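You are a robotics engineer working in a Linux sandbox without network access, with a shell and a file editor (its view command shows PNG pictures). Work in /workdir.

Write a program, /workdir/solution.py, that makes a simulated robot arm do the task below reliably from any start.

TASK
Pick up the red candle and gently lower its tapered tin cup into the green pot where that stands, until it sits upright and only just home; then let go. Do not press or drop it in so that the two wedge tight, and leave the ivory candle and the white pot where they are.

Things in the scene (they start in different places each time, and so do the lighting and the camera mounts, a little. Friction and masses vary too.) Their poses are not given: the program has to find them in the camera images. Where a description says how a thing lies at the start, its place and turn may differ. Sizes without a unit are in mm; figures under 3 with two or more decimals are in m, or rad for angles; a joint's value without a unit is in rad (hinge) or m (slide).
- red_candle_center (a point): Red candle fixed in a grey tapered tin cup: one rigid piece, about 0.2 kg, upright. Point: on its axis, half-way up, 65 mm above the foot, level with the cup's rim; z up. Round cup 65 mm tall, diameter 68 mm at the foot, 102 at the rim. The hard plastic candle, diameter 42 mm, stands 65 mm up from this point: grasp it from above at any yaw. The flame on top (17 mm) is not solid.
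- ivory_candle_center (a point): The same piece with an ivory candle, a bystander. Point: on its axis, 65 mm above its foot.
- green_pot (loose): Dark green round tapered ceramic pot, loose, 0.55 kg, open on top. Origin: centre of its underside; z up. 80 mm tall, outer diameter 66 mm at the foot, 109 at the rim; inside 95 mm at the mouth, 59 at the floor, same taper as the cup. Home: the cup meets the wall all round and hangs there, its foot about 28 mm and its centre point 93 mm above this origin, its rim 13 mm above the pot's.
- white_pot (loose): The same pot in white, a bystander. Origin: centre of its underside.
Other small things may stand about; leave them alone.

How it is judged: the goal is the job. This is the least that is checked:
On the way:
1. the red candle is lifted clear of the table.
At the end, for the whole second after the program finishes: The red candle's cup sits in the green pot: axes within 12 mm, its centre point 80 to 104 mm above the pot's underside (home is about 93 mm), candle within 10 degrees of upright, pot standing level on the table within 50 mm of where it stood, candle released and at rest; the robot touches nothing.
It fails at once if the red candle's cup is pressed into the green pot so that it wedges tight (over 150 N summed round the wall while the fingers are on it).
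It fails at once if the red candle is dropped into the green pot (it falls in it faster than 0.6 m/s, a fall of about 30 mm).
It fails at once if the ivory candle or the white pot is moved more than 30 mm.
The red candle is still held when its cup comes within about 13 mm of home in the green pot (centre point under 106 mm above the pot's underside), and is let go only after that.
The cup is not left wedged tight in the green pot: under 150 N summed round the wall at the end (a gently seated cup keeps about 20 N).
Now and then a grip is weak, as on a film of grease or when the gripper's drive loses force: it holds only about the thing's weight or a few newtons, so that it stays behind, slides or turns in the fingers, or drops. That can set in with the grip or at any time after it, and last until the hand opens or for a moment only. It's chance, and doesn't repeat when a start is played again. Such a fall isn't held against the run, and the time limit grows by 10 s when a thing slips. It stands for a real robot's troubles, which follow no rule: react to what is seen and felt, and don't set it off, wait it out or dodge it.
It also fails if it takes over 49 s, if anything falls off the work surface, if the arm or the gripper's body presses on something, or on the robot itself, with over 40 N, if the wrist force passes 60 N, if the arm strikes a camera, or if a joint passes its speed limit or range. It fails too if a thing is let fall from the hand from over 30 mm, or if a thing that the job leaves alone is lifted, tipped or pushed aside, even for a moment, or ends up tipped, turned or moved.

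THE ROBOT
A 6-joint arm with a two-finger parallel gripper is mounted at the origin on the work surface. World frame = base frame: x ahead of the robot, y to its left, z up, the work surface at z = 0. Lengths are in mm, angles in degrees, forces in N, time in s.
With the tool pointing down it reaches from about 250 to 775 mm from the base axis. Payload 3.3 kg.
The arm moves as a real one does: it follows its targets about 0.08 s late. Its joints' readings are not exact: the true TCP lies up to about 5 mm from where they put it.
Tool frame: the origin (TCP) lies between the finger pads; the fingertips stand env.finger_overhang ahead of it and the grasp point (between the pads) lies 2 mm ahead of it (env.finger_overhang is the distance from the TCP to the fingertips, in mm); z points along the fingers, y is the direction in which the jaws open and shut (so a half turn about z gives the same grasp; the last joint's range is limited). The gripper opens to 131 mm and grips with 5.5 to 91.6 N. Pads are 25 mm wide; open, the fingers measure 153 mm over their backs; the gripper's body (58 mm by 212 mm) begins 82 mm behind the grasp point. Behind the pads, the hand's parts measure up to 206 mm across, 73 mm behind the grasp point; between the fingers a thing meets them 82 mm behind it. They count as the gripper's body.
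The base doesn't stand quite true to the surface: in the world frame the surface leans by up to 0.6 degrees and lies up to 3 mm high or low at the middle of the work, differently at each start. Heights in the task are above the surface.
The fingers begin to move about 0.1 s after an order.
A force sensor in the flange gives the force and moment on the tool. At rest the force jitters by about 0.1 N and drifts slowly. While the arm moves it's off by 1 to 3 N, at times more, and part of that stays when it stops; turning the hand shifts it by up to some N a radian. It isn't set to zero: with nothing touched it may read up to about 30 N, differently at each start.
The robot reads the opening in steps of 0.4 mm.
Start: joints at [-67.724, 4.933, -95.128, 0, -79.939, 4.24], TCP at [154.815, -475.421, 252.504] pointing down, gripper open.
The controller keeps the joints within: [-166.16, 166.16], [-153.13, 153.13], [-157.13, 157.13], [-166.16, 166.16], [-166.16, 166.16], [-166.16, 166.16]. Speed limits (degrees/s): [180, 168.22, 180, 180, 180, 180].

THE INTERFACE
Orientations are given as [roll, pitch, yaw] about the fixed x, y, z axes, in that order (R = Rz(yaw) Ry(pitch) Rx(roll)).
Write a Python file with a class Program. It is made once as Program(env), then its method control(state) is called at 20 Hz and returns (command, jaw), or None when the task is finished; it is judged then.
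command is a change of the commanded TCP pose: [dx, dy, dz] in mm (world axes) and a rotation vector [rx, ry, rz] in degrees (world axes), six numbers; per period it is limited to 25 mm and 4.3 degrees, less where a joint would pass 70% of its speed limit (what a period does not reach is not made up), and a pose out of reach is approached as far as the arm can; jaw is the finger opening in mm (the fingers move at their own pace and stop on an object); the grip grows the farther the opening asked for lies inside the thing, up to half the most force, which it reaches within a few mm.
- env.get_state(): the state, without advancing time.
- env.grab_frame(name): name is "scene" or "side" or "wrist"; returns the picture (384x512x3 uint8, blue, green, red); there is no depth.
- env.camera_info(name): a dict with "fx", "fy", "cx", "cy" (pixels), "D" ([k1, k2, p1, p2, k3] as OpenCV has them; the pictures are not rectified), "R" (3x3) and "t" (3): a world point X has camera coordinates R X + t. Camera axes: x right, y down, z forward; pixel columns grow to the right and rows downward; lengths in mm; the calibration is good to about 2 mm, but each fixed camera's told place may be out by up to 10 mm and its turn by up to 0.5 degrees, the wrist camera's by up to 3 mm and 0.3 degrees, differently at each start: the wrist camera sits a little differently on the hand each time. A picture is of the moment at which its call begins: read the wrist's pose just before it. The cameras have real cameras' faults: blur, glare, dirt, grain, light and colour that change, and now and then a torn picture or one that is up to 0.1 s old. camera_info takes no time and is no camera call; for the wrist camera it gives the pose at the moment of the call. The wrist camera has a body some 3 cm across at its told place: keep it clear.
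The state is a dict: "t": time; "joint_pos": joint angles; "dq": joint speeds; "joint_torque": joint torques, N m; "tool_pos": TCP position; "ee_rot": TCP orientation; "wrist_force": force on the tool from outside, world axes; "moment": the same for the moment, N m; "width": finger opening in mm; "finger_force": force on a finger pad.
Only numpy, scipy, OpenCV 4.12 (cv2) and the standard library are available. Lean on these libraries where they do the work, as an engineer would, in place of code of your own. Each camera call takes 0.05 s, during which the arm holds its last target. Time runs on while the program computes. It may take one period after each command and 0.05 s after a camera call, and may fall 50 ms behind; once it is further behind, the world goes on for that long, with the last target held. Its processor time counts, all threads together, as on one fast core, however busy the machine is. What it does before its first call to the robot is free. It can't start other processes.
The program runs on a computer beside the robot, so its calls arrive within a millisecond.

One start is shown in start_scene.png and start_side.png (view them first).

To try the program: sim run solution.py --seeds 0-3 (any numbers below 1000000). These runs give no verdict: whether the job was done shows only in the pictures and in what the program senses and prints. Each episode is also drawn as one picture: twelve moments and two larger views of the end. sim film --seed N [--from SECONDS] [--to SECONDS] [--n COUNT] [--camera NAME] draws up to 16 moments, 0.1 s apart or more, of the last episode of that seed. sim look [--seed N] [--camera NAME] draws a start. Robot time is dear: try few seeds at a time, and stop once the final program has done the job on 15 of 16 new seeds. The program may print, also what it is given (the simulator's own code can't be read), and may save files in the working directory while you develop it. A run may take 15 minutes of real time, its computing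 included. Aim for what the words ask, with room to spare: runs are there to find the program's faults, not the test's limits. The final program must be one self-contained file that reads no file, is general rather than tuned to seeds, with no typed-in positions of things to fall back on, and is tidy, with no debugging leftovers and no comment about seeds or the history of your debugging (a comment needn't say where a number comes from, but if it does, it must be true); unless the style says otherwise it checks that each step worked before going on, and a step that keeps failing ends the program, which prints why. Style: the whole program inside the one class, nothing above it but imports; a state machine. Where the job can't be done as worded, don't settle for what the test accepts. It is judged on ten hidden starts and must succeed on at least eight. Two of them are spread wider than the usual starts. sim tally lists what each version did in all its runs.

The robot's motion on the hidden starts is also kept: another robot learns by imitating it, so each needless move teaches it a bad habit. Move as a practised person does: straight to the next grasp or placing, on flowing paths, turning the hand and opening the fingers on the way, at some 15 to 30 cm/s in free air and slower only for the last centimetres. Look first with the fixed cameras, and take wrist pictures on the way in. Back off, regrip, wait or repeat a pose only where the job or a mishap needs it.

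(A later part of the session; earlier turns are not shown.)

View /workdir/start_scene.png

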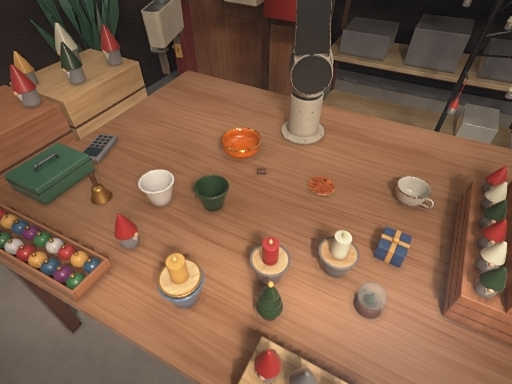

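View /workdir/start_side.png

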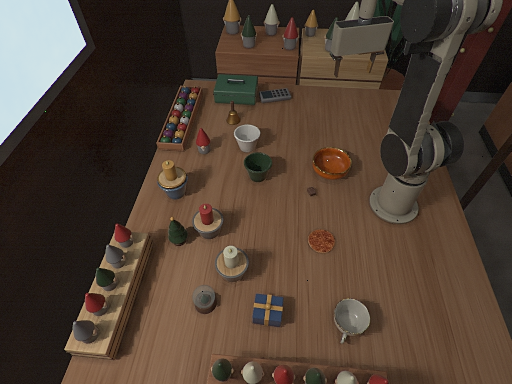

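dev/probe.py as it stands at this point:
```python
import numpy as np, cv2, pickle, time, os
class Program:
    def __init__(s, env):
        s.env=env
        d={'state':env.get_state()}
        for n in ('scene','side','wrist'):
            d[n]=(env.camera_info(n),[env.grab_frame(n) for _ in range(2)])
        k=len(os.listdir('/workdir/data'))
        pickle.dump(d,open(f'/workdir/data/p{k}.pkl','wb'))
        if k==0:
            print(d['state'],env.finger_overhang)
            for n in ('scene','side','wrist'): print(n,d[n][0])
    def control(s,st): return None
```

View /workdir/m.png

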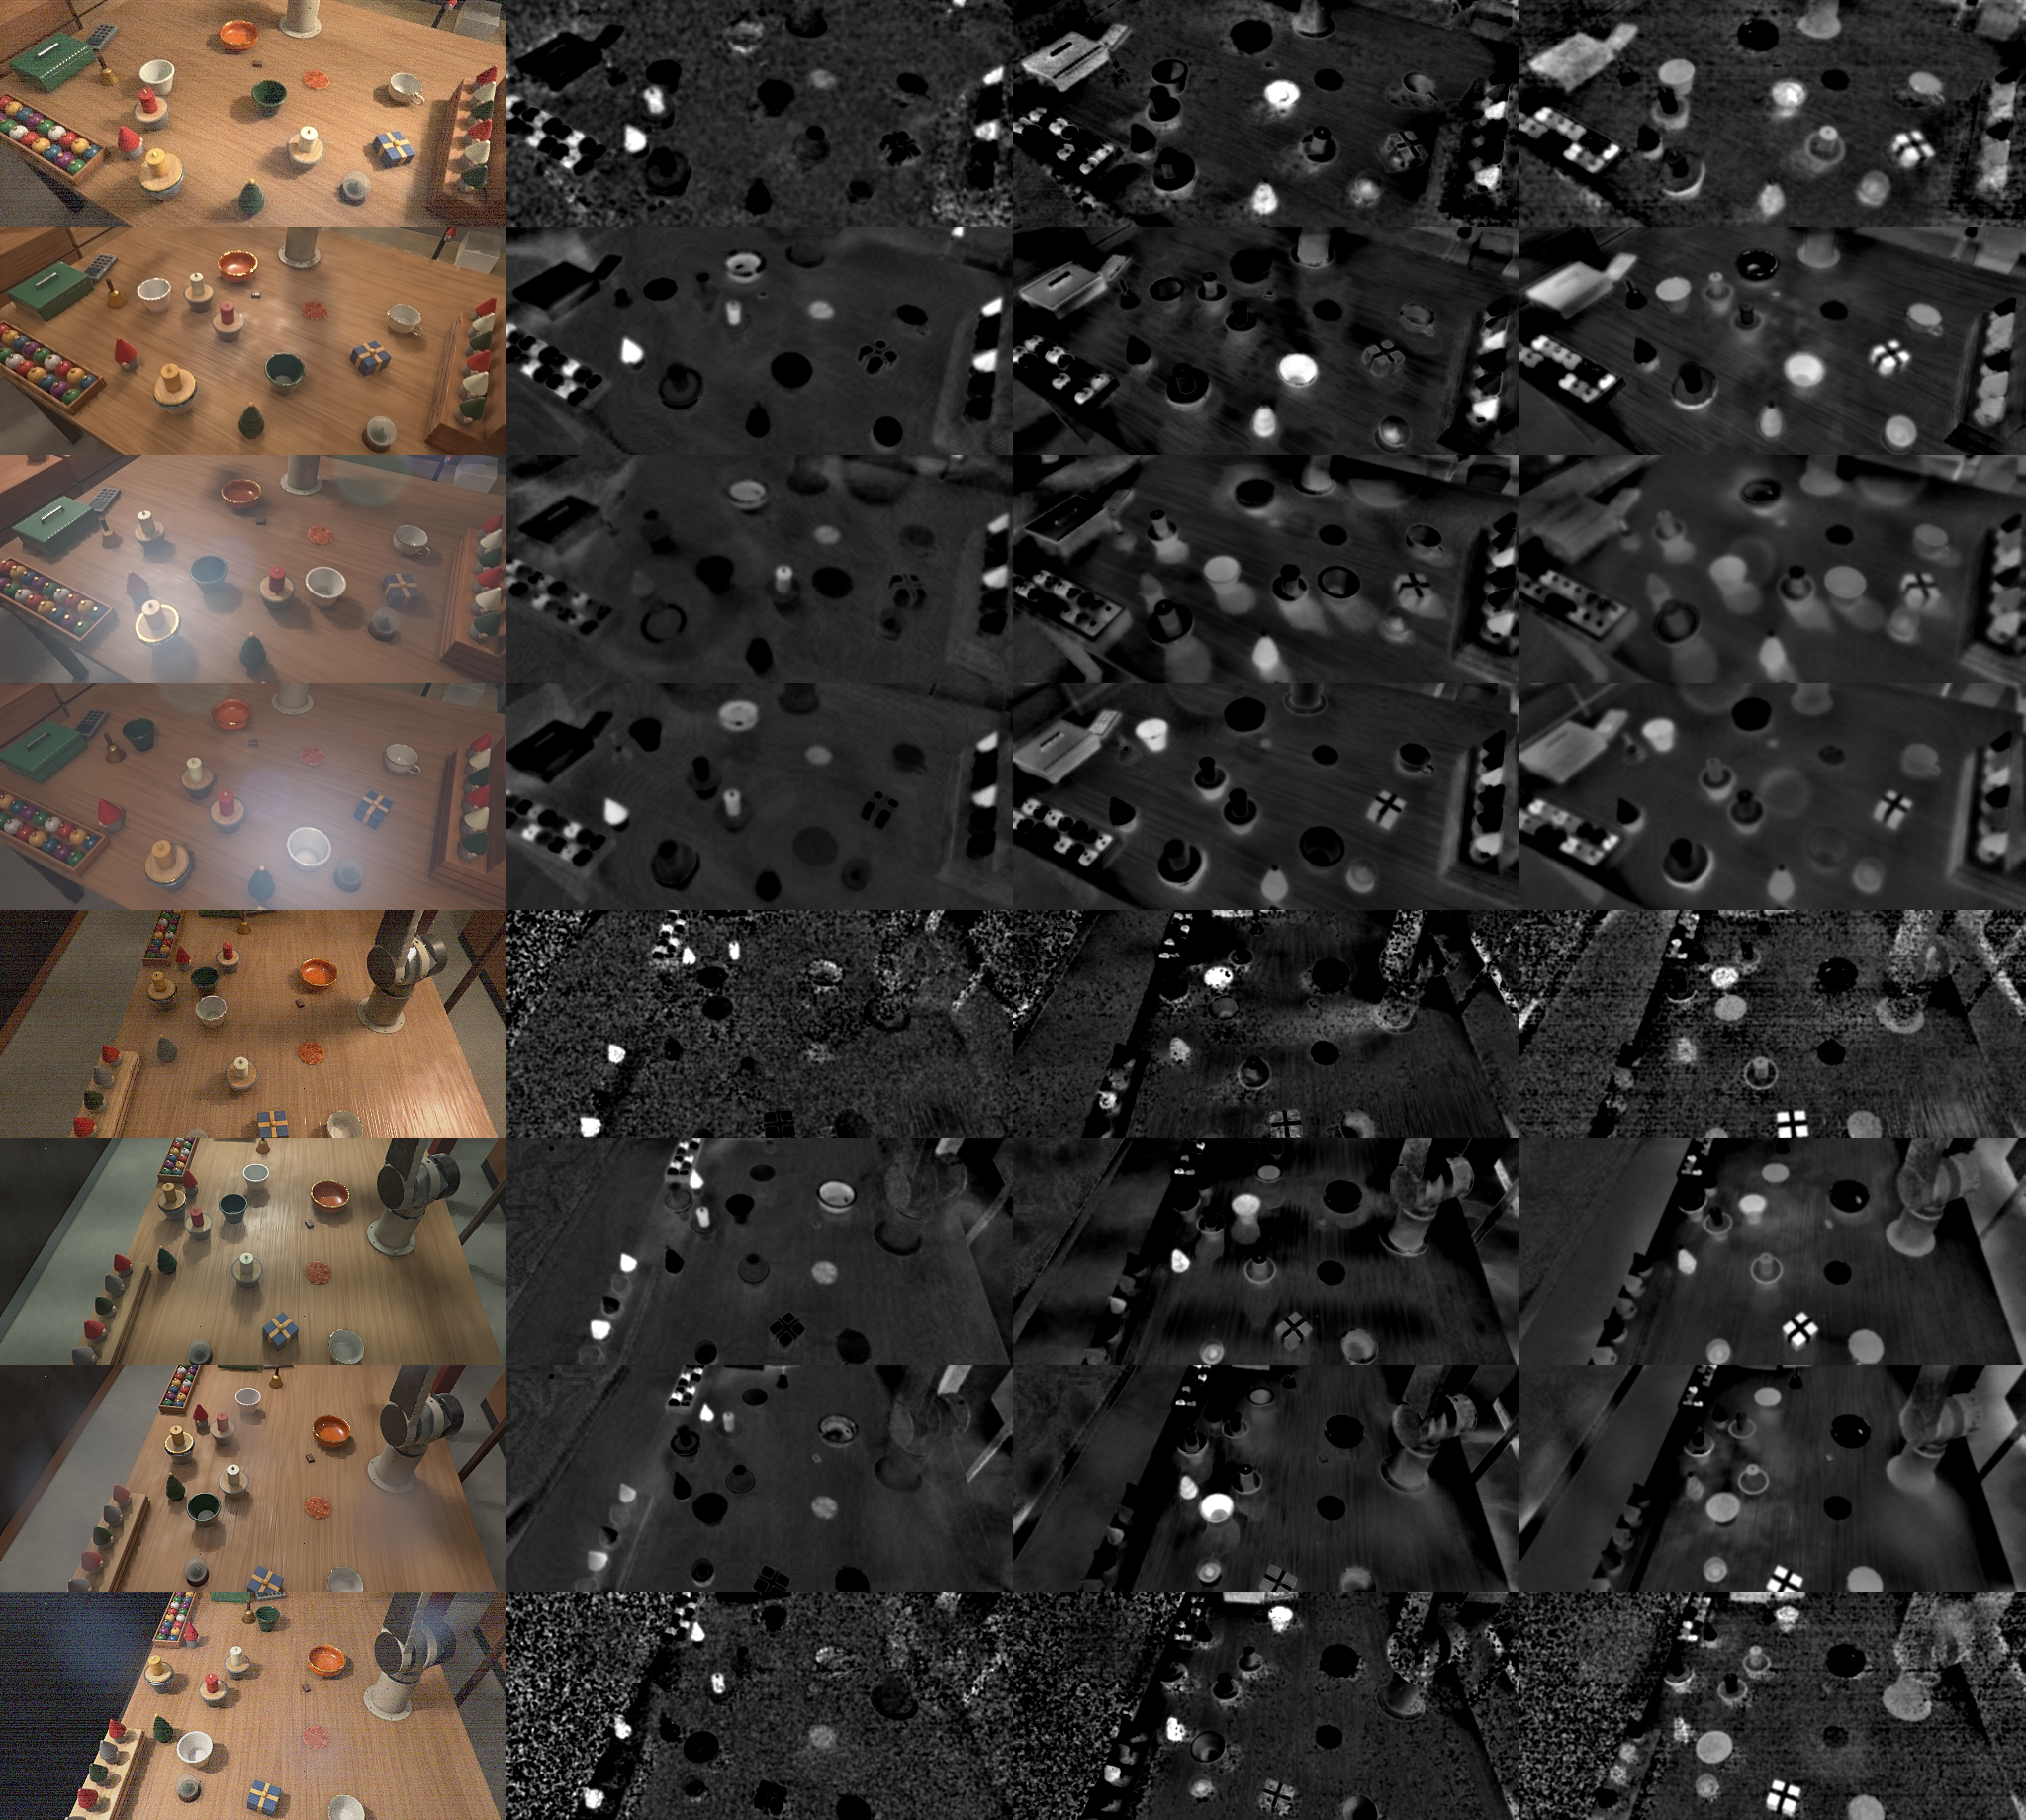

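```bash
cd /workdir; cat > dev/det.py <<'E'
import cv2,numpy as np,pickle,time
def project(cam,X):
    p=np.asarray(X,float)@cam['R'].T+cam['t']
    u=p[...,:2]/p[...,2:]
    r2=(u*u).sum(-1,keepdims=True)
    u=u*(1+cam['D'][0]*r2+cam['D'][1]*r2**2)
    return u*[cam['fx'],cam['fy']]+[cam['cx'],cam['cy']]
def back(cam,px,z):
    K=np.array([[cam['fx'],0,cam['cx']],[0,cam['fy'],cam['cy']],[0,0,1]])
    u=cv2.undistortPoints(np.array(px,float).reshape(-1,1,2),K,cam['D']).reshape(-1,2)
    d=np.c_[u,np.ones(len(u))]@cam['R'];C=-cam['R'].T@cam['t']
    return C+d*((z-C[2])/d[:,2:])
def feats(im):
    sm=cv2.GaussianBlur(im.astype(np.float32),(0,0),1.0)
    bg=cv2.resize(cv2.medianBlur(cv2.resize(im,None,fx=.25,fy=.25,interpolation=cv2.INTER_AREA),21),im.shape[1::-1]).astype(np.float32)
    b,g,r=cv2.split(np.log((sm+15)/(bg+15)))
    red=np.minimum(r-2*g+b, 1.5*(r-g)+.1)
    green=np.minimum(np.minimum(2*(g-r),-r), 2*(2*g-r-b)+.3)
    return np.clip(red,0,.6),np.clip(green,0,.6),np.clip(b-r,0,.4)
A=np.linspace(0,2*np.pi,24,endpoint=False);CIRC=np.c_[np.cos(A),np.sin(A),0*A]
def ring(p,r,z): return p+CIRC*r+[0,0,z]
PARTS={'candle':[((34,0,51,65),(0,1)),((46,65,46,65),(0,0)),((21,65,21,130),(1,0))],
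 'pot':[((33,0,54.5,80),(1,))]}
def render(cam,p,kind):
    c=np.round(project(cam,p+[0,0,60])).astype(int)
    h=int(cam['fx']*85/(cam['R']@p+cam['t'])[2])
    o=c-h;t=np.zeros((2*h+1,2*h+1,2),np.uint8)
    for (r0,z0,r1,z1),col in PARTS[kind]:
        q=project(cam,np.r_[ring(p,r0,z0),ring(p,r1,z1)])-o
        cv2.fillConvexPoly(t,cv2.convexHull((q*16).astype(np.int32)),[255*x for x in col],cv2.LINE_AA,4)
    return cv2.GaussianBlur(t.astype(np.float32),(0,0),1.2),o
def cands(cam,F,kind):
    red,green,grey=F
    main,z,chan=(red,100,[red,grey]) if kind=='candle' else (green,50,[green])
    s=cv2.GaussianBlur(main,(0,0),3 if kind=='candle' else 6)
    v,u=np.nonzero((s>=cv2.dilate(s,np.ones((15,15))))&(s>.05))
    P=back(cam,np.c_[u,v],z);P[:,2]=0
    r=np.hypot(P[:,0],P[:,1]);ok=(r>200)&(r<860)&(P[:,0]>0)
    out=[]
    for p in P[ok][np.argsort(-s[v,u][ok])][:25]:
        t,o=render(cam,p,kind);m=7;n=len(t)
        if min(o)<m or o[0]+n+m>512 or o[1]+n+m>384: continue
        sc=[cv2.matchTemplate(f[o[1]-m:o[1]+n+m,o[0]-m:o[0]+n+m],t[...,i].copy(),cv2.TM_CCOEFF_NORMED) for i,f in enumerate(chan)]
        _,best,_,loc=cv2.minMaxLoc(np.mean(sc,0))
        q=back(cam,project(cam,p+[0,0,z])+np.array(loc)-m,z)[0]
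        out.append((best,q[:2],[round(float(x[loc[1],loc[0]]),2) for x in sc]))
    return sorted(out,key=lambda x:-x[0])
if __name__=='__main__':
  d=pickle.load(open('data/p0.pkl','rb'))
  for kind in ('candle','pot'):
   for s in range(24):
    o=f'{kind} {s:2d}'
    for c in ('scene','side'):
        t0=time.time();L=cands(d[c][0],feats(cv2.imread(f'looks/{c}_{s}.png')),kind)
        o+=' | '+' '.join(f'{a:.2f}({p[0]:4.0f},{p[1]:4.0f}){x if kind=="candle" else ""}' for a,p,x in L[:2])
    print(o,f'{time.time()-t0:.3f}')
E
python3 dev/det.py
```

```text
candle  0 | 0.75( 668,-185)[0.82, 0.69] 0.55( 532,-638)[0.58, 0.52] | 0.90( 676,-174)[0.91, 0.89] 0.48( 494,-607)[0.45, 0.51] 0.031
candle  1 | 0.92( 629,-219)[0.95, 0.9] 0.60( 813,-138)[0.69, 0.52] | 0.89( 624,-209)[0.91, 0.87] 0.52( 524,-628)[0.51, 0.54] 0.036
candle  2 | 0.90( 578, -77)[0.92, 0.88] 0.54( 516,-331)[0.45, 0.64] | 0.89( 592, -76)[0.9, 0.88] 0.58( 281, 239)[0.86, 0.29] 0.031
candle  3 | 0.90( 449,-169)[0.94, 0.86] 0.60( 537,-613)[0.67, 0.54] | 0.85( 483,-148)[0.92, 0.79] 0.61( 737,-189)[0.54, 0.67] 0.034
candle  4 | 0.70( 599,-218)[0.93, 0.46] 0.62( 568,-610)[0.69, 0.55] | 0.64( 613,-187)[0.87, 0.42] 0.47( 540,-601)[0.33, 0.61] 0.046
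candle  5 | 0.82( 613, 198)[0.92, 0.72] 0.64( 333, 213)[0.75, 0.54] | 0.73( 632, 200)[0.86, 0.6] 0.49( 479,-584)[0.28, 0.69] 0.044
candle  6 | 0.88( 550, -51)[0.9, 0.87] 0.65( 778,-179)[0.66, 0.64] | 0.65( 565, -15)[0.92, 0.39] 0.53( 755, -71)[0.7, 0.36] 0.030
candle  7 | 0.85( 663,  73)[0.94, 0.76] 0.62( 545,-604)[0.74, 0.51] | 0.69( 698,  35)[0.79, 0.6] 0.53( 771,-214)[0.53, 0.54] 0.044
candle  8 | 0.59( 357, 222)[0.72, 0.46] 0.57( 416,  87)[0.79, 0.35] | 0.83( 422,  79)[0.88, 0.78] 0.51( 223,-103)[0.43, 0.6] 0.035
candle  9 | 0.75( 504,-215)[0.94, 0.55] 0.60( 766,-152)[0.6, 0.6] | 0.86( 504,-208)[0.9, 0.83] 0.51( 748,-136)[0.68, 0.33] 0.033
candle 10 | 0.91( 402,-187)[0.93, 0.89] 0.61( 758,-184)[0.7, 0.51] | 0.87( 446,-148)[0.89, 0.85] 0.57( 276, 239)[0.82, 0.32] 0.032
candle 11 | 0.77( 504, -22)[0.93, 0.61] 0.64( 755,-205)[0.69, 0.6] | 0.81( 532, -34)[0.93, 0.69] 0.59( 776,-201)[0.57, 0.61] 0.033
candle 12 | 0.66( 382, 229)[0.77, 0.56] 0.63( 689,  65)[0.92, 0.33] | 0.71( 689,  29)[0.87, 0.56] 0.50( 424,-686)[0.35, 0.66] 0.041
candle 13 | 0.92( 563,-234)[0.95, 0.9] 0.57( 584,-583)[0.6, 0.54] | 0.93( 538,-233)[0.92, 0.94] 0.52( 421,-609)[0.4, 0.64] 0.030
candle 14 | 0.82( 648, -14)[0.9, 0.73] 0.65( 323, 203)[0.76, 0.54] | 0.55( 675,  13)[0.8, 0.31] 0.49( 287, 257)[0.73, 0.24] 0.049
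candle 15 | 0.78( 632, -93)[0.92, 0.65] 0.61( 750,-157)[0.75, 0.46] | 0.51( 617, -99)[0.58, 0.44] 0.45( 708,-141)[0.61, 0.28] 0.029
candle 16 | 0.67( 564, 174)[0.82, 0.52] 0.63( 269, -91)[0.6, 0.65] | 0.65( 595, 165)[0.9, 0.4] 0.46( 785,-159)[0.56, 0.35] 0.030
candle 17 | 0.69( 457, 338)[0.91, 0.48] 0.62( 500,-620)[0.57, 0.67] | 0.81( 476, 337)[0.89, 0.74] 0.53( 775,-232)[0.62, 0.44] 0.030
candle 18 | 0.77( 432,-198)[0.91, 0.63] 0.65( 545,-604)[0.74, 0.56] | 0.79( 435,-205)[0.86, 0.71] 0.54( 449,-622)[0.42, 0.67] 0.043
candle 19 | 0.79( 583,-259)[0.91, 0.68] 0.51( 474,-601)[0.4, 0.63] | 0.80( 612,-278)[0.85, 0.74] 0.53( 465,-654)[0.3, 0.76] 0.031
candle 20 | 0.67( 423, 134)[0.88, 0.45] 0.43( 424,-176)[0.38, 0.49] | 0.72( 474, 119)[0.91, 0.53] 0.44( 806,-259)[0.62, 0.26] 0.022
candle 21 | 0.71( 620,  48)[0.92, 0.49] 0.57( 290, 170)[0.59, 0.56] | 0.73( 629,  71)[0.9, 0.56] 0.52( 765,-191)[0.62, 0.42] 0.044
candle 22 | 0.83( 571,  57)[0.92, 0.75] 0.57( 539,-563)[0.63, 0.51] | 0.75( 589,  30)[0.88, 0.61] 0.57( 753,-204)[0.57, 0.57] 0.031
candle 23 | 0.88( 576,  63)[0.95, 0.81] 0.61( 387, 228)[0.77, 0.45] | 0.75( 588,  11)[0.89, 0.61] 0.48( 299, 193)[0.84, 0.12] 0.033
pot  0 | 0.92( 449,  94) 0.57( 787, 204) | 0.96( 458,  99) 0.58( 748, 222) 0.026
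pot  1 | 0.90( 411, 353) 0.63( 825, 189) | 0.96( 429, 337) 0.63( 391, 474) 0.028
pot  2 | 0.94( 570,-277) 0.57( 739, 218) | 0.93( 567,-276) 0.57( 593,-581) 0.028
pot  3 | 0.96( 391,-345) 0.58( 752, 236) | 0.93( 413,-309) 0.65( 399, 440) 0.027
pot  4 | 0.87( 661,-101) 0.76( 208, 425) | 0.76( 679, -53) 0.60( 742, 276) 0.026
pot  5 | 0.88( 420, 234) 0.54( 202, 469) | 0.91( 437, 225) 0.56( 270,-702) 0.029
pot  6 | 0.89( 622,-170) 0.83( 221, 437) | 0.82( 632,-122) 0.62( 629,-536) 0.029
pot  7 | 0.99( 356, 264) 0.66( 467, 462) | 0.94( 403, 217) 0.61( 478, 431) 0.026
pot  8 | 0.77( 551,-172) 0.57( 781, 204) | 0.90( 532,-185) 0.66( 314,-254) 0.032
pot  9 | 0.93( 525,  21) 0.59( 758, 190) | 0.94( 525,  20) 0.66( 415, 432) 0.027
pot 10 | 0.94( 590, 270) 0.65( 440, 393) | 0.93( 608, 277) 0.62( 439, 410) 0.027
pot 11 | 0.90( 585, 210) 0.68( 582,  22) | 0.88( 597, 208) 0.66(  12,-305) 0.026
pot 12 | 0.90( 574, -25) 0.65( 834,  41) | 0.91( 577, -66) 0.67( 203, 415) 0.025
pot 13 | 0.90( 381, 276) 0.56( 774, 240) | 0.95( 392, 285) 0.59( 452,-513) 0.025
pot 14 | 0.95( 423, 219) 0.58( 582,-270) | 0.89( 451, 234) 0.58( 420, 495) 0.026
pot 15 | 0.94( 616, 273) 0.80(   9,-294) | 0.79( 615, 261) 0.63( 415, 469) 0.029
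pot 16 | 0.84( 608, -16) 0.75( 598,-220) | 0.86( 644, -22) 0.62( 383, 465) 0.028
pot 17 | 0.92( 591,-133) 0.64(  80,-747) | 0.95( 577,-140) 0.59( 740, 191) 0.024
pot 18 | 0.89( 574,-120) 0.78( 210, 455) | 0.90( 569,-114) 0.59( 602,-580) 0.022
pot 19 | 0.89( 507, -29) 0.61( 113, 228) | 0.83( 529, -42) 0.61( 456, 476) 0.022
pot 20 | 0.79( 451,-266) 0.55( 747, 209) | 0.87( 494,-286) 0.60( 469, 416) 0.027
pot 21 | 0.97( 481,-399) 0.65(  -2,-831) | 0.87( 474,-333) 0.62( 606,-539) 0.025
pot 22 | 0.95( 528, 364) 0.56( 767, 214) | 0.95( 528, 343) 0.64( 457, 471) 0.028
pot 23 | 0.88( 694,-107) 0.66(  44,-292) | 0.87( 715,-150) 0.60( 450, 388) 0.026
```

```bash
cd /workdir; (sed -n '1,/^if __name__/p' dev/det.py | head -n -1; cat <<'E'
import os
from scipy.spatial.transform import Rotation as Ro
class Program:
    def __init__(s,env):
        s.env=env;s.log=[];s.pics=[];s.k=len(os.listdir('/workdir/data'))
        V={}
        for n in ('scene','side'):
            c=env.camera_info(n);im=env.grab_frame(n);s.pics.append((n,0,c,im,None));V[n]=(c,feats(im))
        s.est={}
        for kind in ('candle','pot'):
            a,b=[cands(*V[n],kind) for n in V]
            sc,p,q=max(((x[0]+y[0]-np.linalg.norm(x[1]-y[1])/150,x[1],y[1]) for x in a for y in b),key=lambda z:z[0])
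            print(kind,sc,p,q);s.est[kind]=(p+q)/2
        st=env.get_state();s.cmd=np.r_[st['tool_pos'],st['ee_rot'][2]]
        c,p=s.est['candle'],s.est['pot']
        yaw=np.degrees(np.arctan2(c[1],c[0]))
        s.way=[np.r_[c,230,yaw],np.r_[c,165,yaw],np.r_[c,255,yaw],np.r_[p,255,yaw],np.r_[p,200,yaw]]
        s.i=0;s.n=0;s.a=s.cmd.copy()
    def control(s,st):
        s.log.append((dict(st),s.cmd.copy()))
        if s.i==len(s.way):
            pickle.dump((s.log,s.pics,s.est),open(f'/workdir/data/h{s.k}.pkl','wb'));return None
        g=s.way[s.i];N=int(np.linalg.norm(g[:3]-s.a[:3])/9)+8
        s.n+=1;u=min(s.n/N,1);u=u*u*(3-2*u)
        if s.n%5==0 and np.linalg.norm(g[:3]-s.cmd[:3])<220:
            s.pics.append(('wrist',st['t'],s.env.camera_info('wrist'),s.env.grab_frame('wrist'),dict(st)))
        new=s.a+(g-s.a)*u;d=new-s.cmd;s.cmd=new
        if s.n>=N+4:s.i+=1;s.n=0;s.a=g
        return [*d[:3],0,0,d[3]],70
E
) > dev/hover.py; sim run dev/hover.py --seeds 0; ls data pics
```

```text
seed 0: ran (11.95 s)
  peaks (forces smoothed over 0.04 s; joint_speed as a share of its limit): {'wrist_N': 2.74, 'joint_speed': 0.17}
  printed:
    candle 1.5605921620594747 [ 668.0650291  -184.96015876] [ 676.1386462  -173.50471652]
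    pot 1.8204303815874525 [449.35592803  94.35310519] [457.74289542  99.40264536]
seed 0 drawn, picture: /workdir/pics/film_2_0.png
1 run
data:
h1.pkl
p0.pkl

pics:
film_2_0.png
look_1.png
look_2.png
look_3.png
look_4.png
look_5.png
look_6.png
look_7.png
```

```bash
cd /workdir; cat > dev/b.py <<'E'
import pickle,numpy as np,cv2,sys
np.set_printoptions(precision=2,suppress=True,linewidth=200)
log,pics,est=pickle.load(open('data/h1.pkl','rb'))
for st,c in log[::1]:
    if 3.2<st['t']<7.2 or st['t']>9.8: print(f"{st['t']:.2f}",c,st['tool_pos']-c[:3],st['ee_rot'],st['wrist_force'],st['width'])
W=[p for p in pics if p[0]=='wrist'];print(len(W))
ims=[cv2.putText(p[3][:270].copy(),f"{p[1]:.2f} z{p[4]['tool_pos'][2]:.0f}",(5,265),0,.5,(255,255,255)) for p in W]
while len(ims)%4: ims.append(ims[0]*0)
cv2.imwrite('m.png',np.vstack([np.hstack(ims[i:i+4]) for i in range(0,len(ims),4)]))
E
python3 dev/b.py
```

View /workdir/m.png

```text
3.30 [ 623.56 -207.    232.07  -20.28] [-5.7  -3.67  0.71] [-179.98   -0.1   -20.99] [-5.37  2.43 -9.57] 69.888
3.35 [ 629.81 -203.43  231.8   -19.59] [-8.94 -4.94  0.47] [-180.      0.02  -20.53] [-7.61  1.57 -9.18] 69.888
3.40 [ 635.7  -200.06  231.55  -18.94] [-9.97 -5.17  0.86] [180.     0.06 -19.92] [-7.55  2.38 -8.65] 69.888
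3.45 [ 641.21 -196.91  231.32  -18.34] [-9.23 -5.02  1.3 ] [-179.99    0.    -19.27] [-6.67  2.92 -8.13] 69.888
3.50 [ 646.31 -193.99  231.1   -17.77] [-8.14 -4.7   1.43] [-179.99   -0.04  -18.64] [-5.59  3.38 -9.53] 69.888
3.60 [ 651.01 -191.3   230.9   -17.26] [-4.13 -2.75  0.54] [-179.99   -0.05  -17.77] [-6.32  2.54 -9.93] 69.888
3.65 [ 655.27 -188.86  230.72  -16.79] [-6.29 -3.5   0.3 ] [-179.99    0.04  -17.44] [-7.69  2.18 -9.84] 69.888
3.70 [ 659.09 -186.68  230.56  -16.37] [-6.8  -3.57  0.65] [-180.      0.08  -17.02] [-7.26  2.25 -8.99] 69.888
3.75 [ 662.45 -184.75  230.41  -16.  ] [-5.77 -3.23  1.05] [-179.99    0.02  -16.57] [-6.63  2.72 -9.41] 69.888
3.80 [ 665.34 -183.1   230.29  -15.68] [-4.39 -2.81  1.19] [-179.99   -0.04  -16.17] [-6.04  2.26 -8.55] 69.888
3.90 [ 667.73 -181.73  230.19  -15.41] [-1.48 -1.36  0.36] [-179.99   -0.04  -15.65] [-6.13  2.02 -9.64] 69.888
3.95 [ 669.62 -180.65  230.11  -15.21] [-2.48 -1.57  0.05] [-179.99    0.03  -15.48] [-7.21  2.52 -9.53] 69.888
4.00 [ 670.99 -179.87  230.05  -15.05] [-2.54 -1.35  0.12] [-180.      0.07  -15.29] [-7.64  2.89 -9.23] 69.888
4.05 [ 671.82 -179.39  230.01  -14.96] [-1.65 -0.97  0.37] [-179.99    0.03  -15.12] [-6.62  2.61 -9.05] 69.888
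4.10 [ 672.1  -179.23  230.    -14.93] [-0.52 -0.55  0.53] [-179.99   -0.01  -15.  ] [-6.42  2.38 -9.01] 69.888
4.20 [ 672.1  -179.23  230.    -14.93] [ 0.25 -0.13  0.37] [-179.99   -0.01  -14.93] [-6.86  2.57 -9.23] 69.888
4.25 [ 672.1  -179.23  230.    -14.93] [ 0.2  -0.11  0.37] [-179.99    0.    -14.92] [-6.74  2.55 -9.11] 69.888
4.30 [ 672.1  -179.23  230.    -14.93] [ 0.21 -0.11  0.39] [-179.99   -0.    -14.92] [-6.72  2.51 -8.98] 69.888
4.35 [ 672.1  -179.23  230.    -14.93] [ 0.19 -0.14  0.36] [-179.99    0.    -14.92] [-6.73  2.34 -8.97] 69.888
4.40 [ 672.1  -179.23  229.17  -14.93] [ 0.2  -0.14  1.22] [-180.      0.    -14.92] [-6.9   2.51 -8.94] 69.888
4.45 [ 672.1  -179.23  226.84  -14.93] [ 0.19 -0.14  3.54] [-179.99    0.    -14.92] [-6.75  2.53 -9.15] 69.888
4.50 [ 672.1  -179.23  223.24  -14.93] [ 0.07 -0.11  6.9 ] [-180.      0.02  -14.92] [-6.96  2.5  -8.  ] 69.888
4.55 [ 672.1  -179.23  218.6   -14.93] [ 0.37 -0.17  9.72] [-179.99   -0.06  -14.92] [-6.39  3.01 -7.78] 69.888
4.65 [ 672.1  -179.23  213.15  -14.93] [ 0.05 -0.1   7.56] [-179.99   -0.02  -14.92] [-6.7   2.46 -9.04] 69.888
4.70 [ 672.1  -179.23  207.12  -14.93] [-0.05 -0.09  9.76] [-179.99   -0.    -14.93] [-7.16  2.04 -7.49] 69.888
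4.75 [ 672.1  -179.23  200.75  -14.93] [ 0.44 -0.17 10.83] [-179.99   -0.09  -14.92] [-6.72  1.52 -7.45] 69.888
4.80 [ 672.1  -179.23  194.25  -14.93] [ 0.49 -0.17 10.71] [-179.99   -0.09  -14.92] [-6.79  2.12 -8.92] 69.888
4.85 [ 672.1  -179.23  187.88  -14.93] [ 0.11 -0.1   9.87] [-179.99   -0.02  -14.92] [-6.46  1.66 -9.21] 69.888
4.95 [ 672.1  -179.23  181.85  -14.93] [-1.28  0.18  4.27] [179.99   0.25 -14.93] [-7.04  2.76 -9.79] 69.888
5.00 [ 672.1  -179.23  176.4   -14.93] [-0.84  0.1   6.54] [180.     0.18 -14.92] [-6.65  2.14 -8.19] 69.888
5.05 [ 672.1  -179.23  171.76  -14.93] [ 0.21 -0.12  7.26] [-179.99   -0.01  -14.92] [-6.32  2.07 -8.42] 69.888
5.10 [ 672.1  -179.23  168.16  -14.93] [ 0.44 -0.18  6.23] [-179.99   -0.06  -14.92] [-7.17  2.47 -9.61] 69.888
5.15 [ 672.1  -179.23  165.83  -14.93] [ 0.03 -0.09  4.06] [-179.99    0.01  -14.92] [ -7.84   2.   -10.21] 69.888
5.25 [ 672.1  -179.23  165.    -14.93] [-0.76  0.07 -0.19] [180.     0.16 -14.93] [-6.99  1.77 -9.54] 69.888
5.30 [ 672.1  -179.23  165.    -14.93] [-0.53  0.04 -0.39] [-180.      0.13  -14.92] [-6.36  2.42 -9.03] 69.888
5.35 [ 672.1  -179.23  165.    -14.93] [-0.31 -0.02 -0.38] [-180.      0.09  -14.92] [-6.43  2.67 -8.65] 69.888
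5.40 [ 672.1  -179.23  165.    -14.93] [-0.29 -0.02 -0.38] [-180.      0.08  -14.93] [-6.75  2.63 -9.13] 69.888
5.45 [ 672.1  -179.23  165.    -14.93] [-0.27 -0.01 -0.38] [-180.      0.08  -14.92] [-6.67  2.53 -8.83] 69.888
5.50 [ 672.1  -179.23  165.8   -14.93] [-0.27 -0.02 -1.18] [-180.      0.08  -14.92] [-6.77  2.44 -9.08] 69.888
5.55 [ 672.1  -179.23  168.09  -14.93] [-0.3  -0.04 -3.51] [-180.      0.09  -14.93] [-6.57  2.36 -8.6 ] 69.888
5.60 [ 672.1  -179.23  171.67  -14.93] [-0.22 -0.03 -7.  ] [-180.      0.08  -14.92] [-6.56  2.25 -9.71] 69.888
5.65 [ 672.1  -179.23  176.36  -14.93] [ -0.59   0.06 -10.48] [180.     0.18 -14.92] [ -6.89   2.5  -10.08] 69.888
5.75 [ 672.1  -179.23  181.98  -14.93] [-0.51  0.04 -9.35] [179.99   0.24 -14.92] [-6.12  2.01 -9.37] 69.888
5.80 [ 672.1  -179.23  188.33  -14.93] [ -0.33  -0.01 -11.52] [180.     0.2  -14.92] [ -6.1    2.37 -10.43] 69.888
5.85 [ 672.1  -179.23  195.25  -14.93] [ -0.69   0.06 -12.47] [179.99   0.25 -14.92] [ -6.58   2.22 -10.57] 69.888
5.90 [ 672.1  -179.23  202.53  -14.93] [ -0.6    0.04 -12.2 ] [179.99   0.21 -14.92] [-6.83  1.2  -9.07] 69.888
5.95 [ 672.1  -179.23  210.    -14.93] [ -0.16  -0.06 -11.28] [-180.      0.11  -14.92] [-5.5   2.36 -8.82] 69.888
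6.05 [ 672.1  -179.23  217.47  -14.93] [ 1.46 -0.39 -4.72] [-179.98   -0.26  -14.92] [-6.01  2.29 -8.26] 69.888
6.10 [ 672.1  -179.23  224.75  -14.93] [ 0.99 -0.27 -7.9 ] [-179.98   -0.19  -14.92] [-6.07  2.98 -9.94] 69.888
6.15 [ 672.1  -179.23  231.67  -14.93] [-0.23 -0.03 -9.55] [-180.      0.04  -14.92] [-7.18  2.71 -9.73] 69.888
6.20 [ 672.1  -179.23  238.02  -14.93] [-0.51  0.04 -9.31] [-180.      0.11  -14.92] [-6.96  2.32 -9.21] 69.888
6.25 [ 672.1  -179.23  243.64  -14.93] [-0.07 -0.06 -7.83] [-180.      0.04  -14.92] [-7.37  2.16 -8.78] 69.888
6.35 [ 672.1  -179.23  248.33  -14.93] [ 1.27 -0.33 -2.07] [-179.98   -0.23  -14.92] [-6.23  2.32 -7.86] 69.888
6.40 [ 672.1  -179.23  251.91  -14.93] [ 0.85 -0.26 -3.39] [-179.99   -0.16  -14.92] [-6.57  2.29 -9.78] 69.888
6.45 [ 672.1  -179.23  254.2   -14.93] [-0.02 -0.08 -3.23] [-180.      0.01  -14.92] [-7.05  2.73 -9.47] 69.888
6.50 [ 672.1  -179.23  255.    -14.93] [-0.09 -0.04 -1.46] [-179.99    0.03  -14.92] [-7.39  2.4  -8.87] 69.888
6.55 [ 672.1  -179.23  255.    -14.93] [ 0.29 -0.15  0.28] [-179.99   -0.03  -14.92] [-7.02  2.01 -8.64] 69.888
6.65 [ 672.1  -179.23  255.    -14.93] [ 0.45 -0.19  0.8 ] [-179.99   -0.05  -14.92] [-6.73  2.43 -9.35] 69.888
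6.70 [ 672.1  -179.23  255.    -14.93] [ 0.43 -0.19  0.78] [-179.99   -0.05  -14.92] [-6.7   2.56 -9.29] 69.888
6.75 [ 672.1  -179.23  255.    -14.93] [ 0.43 -0.19  0.78] [-179.99   -0.05  -14.92] [-6.58  2.67 -9.12] 69.888
6.80 [ 671.81 -178.86  255.    -14.93] [ 0.71 -0.55  0.79] [-179.99   -0.05  -14.92] [-6.69  2.6  -9.28] 69.888
6.85 [ 670.95 -177.78  255.    -14.93] [ 1.58 -1.63  1.09] [-179.99   -0.07  -14.92] [-6.08  2.42 -9.52] 69.888
6.90 [ 669.54 -176.    255.    -14.93] [ 2.52 -3.19  1.69] [-179.99   -0.09  -14.92] [-6.35  1.8  -8.32] 69.888
6.95 [ 667.62 -173.57  255.    -14.93] [ 2.72 -4.35  1.85] [-179.99    0.    -14.96] [-6.18  1.73 -8.48] 69.888
7.00 [ 665.21 -170.52  255.    -14.93] [ 2.67 -5.18  1.56] [180.     0.13 -14.99] [-6.57  2.02 -8.93] 69.888
7.05 [ 662.33 -166.88  255.    -14.93] [ 3.22 -5.88  1.11] [180.     0.14 -14.99] [-6.18  1.25 -8.69] 69.888
7.10 [ 659.   -162.68  255.    -14.93] [ 3.82 -6.45  0.76] [180.     0.12 -14.98] [-5.99  2.32 -8.66] 69.888
7.15 [ 655.26 -157.96  255.    -14.93] [ 4.23 -6.98  0.67] [179.99   0.14 -14.97] [-5.96  2.4  -8.26] 69.888
9.90 [453.55  96.88 238.97 -14.93] [-0.13 -0.33  7.  ] [-179.91   -0.19  -14.92] [-7.67  2.52 -8.63] 69.888
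9.95 [453.55  96.88 233.35 -14.93] [-0.02 -0.29  9.58] [-179.9    -0.2   -14.92] [-7.15  2.52 -7.71] 69.888
10.00 [453.55  96.88 227.5  -14.93] [ 0.67 -0.09 10.71] [-179.86   -0.28  -14.92] [-6.47  3.11 -8.35] 69.888
10.05 [453.55  96.88 221.65 -14.93] [ 0.71 -0.06 10.37] [-179.87   -0.24  -14.92] [-6.58  3.46 -8.7 ] 69.888
10.10 [453.55  96.88 216.03 -14.93] [ 0.3  -0.21  9.24] [-179.94   -0.15  -14.92] [-6.01  2.47 -8.72] 69.888
10.20 [453.55  96.88 210.9  -14.93] [-1.17 -0.63  3.88] [179.89   0.15 -14.92] [-7.53  2.47 -9.9 ] 69.888
10.25 [453.55  96.88 206.49 -14.93] [-0.74 -0.5   5.56] [179.91   0.1  -14.92] [-7.7   2.5  -8.19] 69.888
10.30 [453.55  96.88 203.05 -14.93] [ 0.23 -0.22  5.68] [180.    -0.04 -14.92] [-6.14  2.14 -8.14] 69.888
10.35 [453.55  96.88 200.8  -14.93] [ 0.39 -0.17  4.26] [-179.99   -0.06  -14.92] [-6.46  1.84 -9.41] 69.888
10.40 [453.55  96.88 200.   -14.93] [-0.06 -0.3   1.88] [179.97   0.01 -14.92] [-6.94  2.84 -9.45] 69.888
10.50 [453.55  96.88 200.   -14.93] [-0.54 -0.43 -0.45] [179.92   0.09 -14.92] [-6.49  2.75 -8.98] 69.888
10.55 [453.55  96.88 200.   -14.93] [-0.52 -0.44 -0.45] [179.92   0.09 -14.92] [-6.49  2.76 -8.95] 69.888
10.60 [453.55  96.88 200.   -14.93] [-0.5  -0.44 -0.45] [179.92   0.08 -14.92] [-6.32  2.74 -8.6 ] 69.888
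10.65 [453.55  96.88 200.   -14.93] [-0.52 -0.44 -0.46] [179.92   0.09 -14.92] [-6.49  2.77 -8.73] 69.888
23
```

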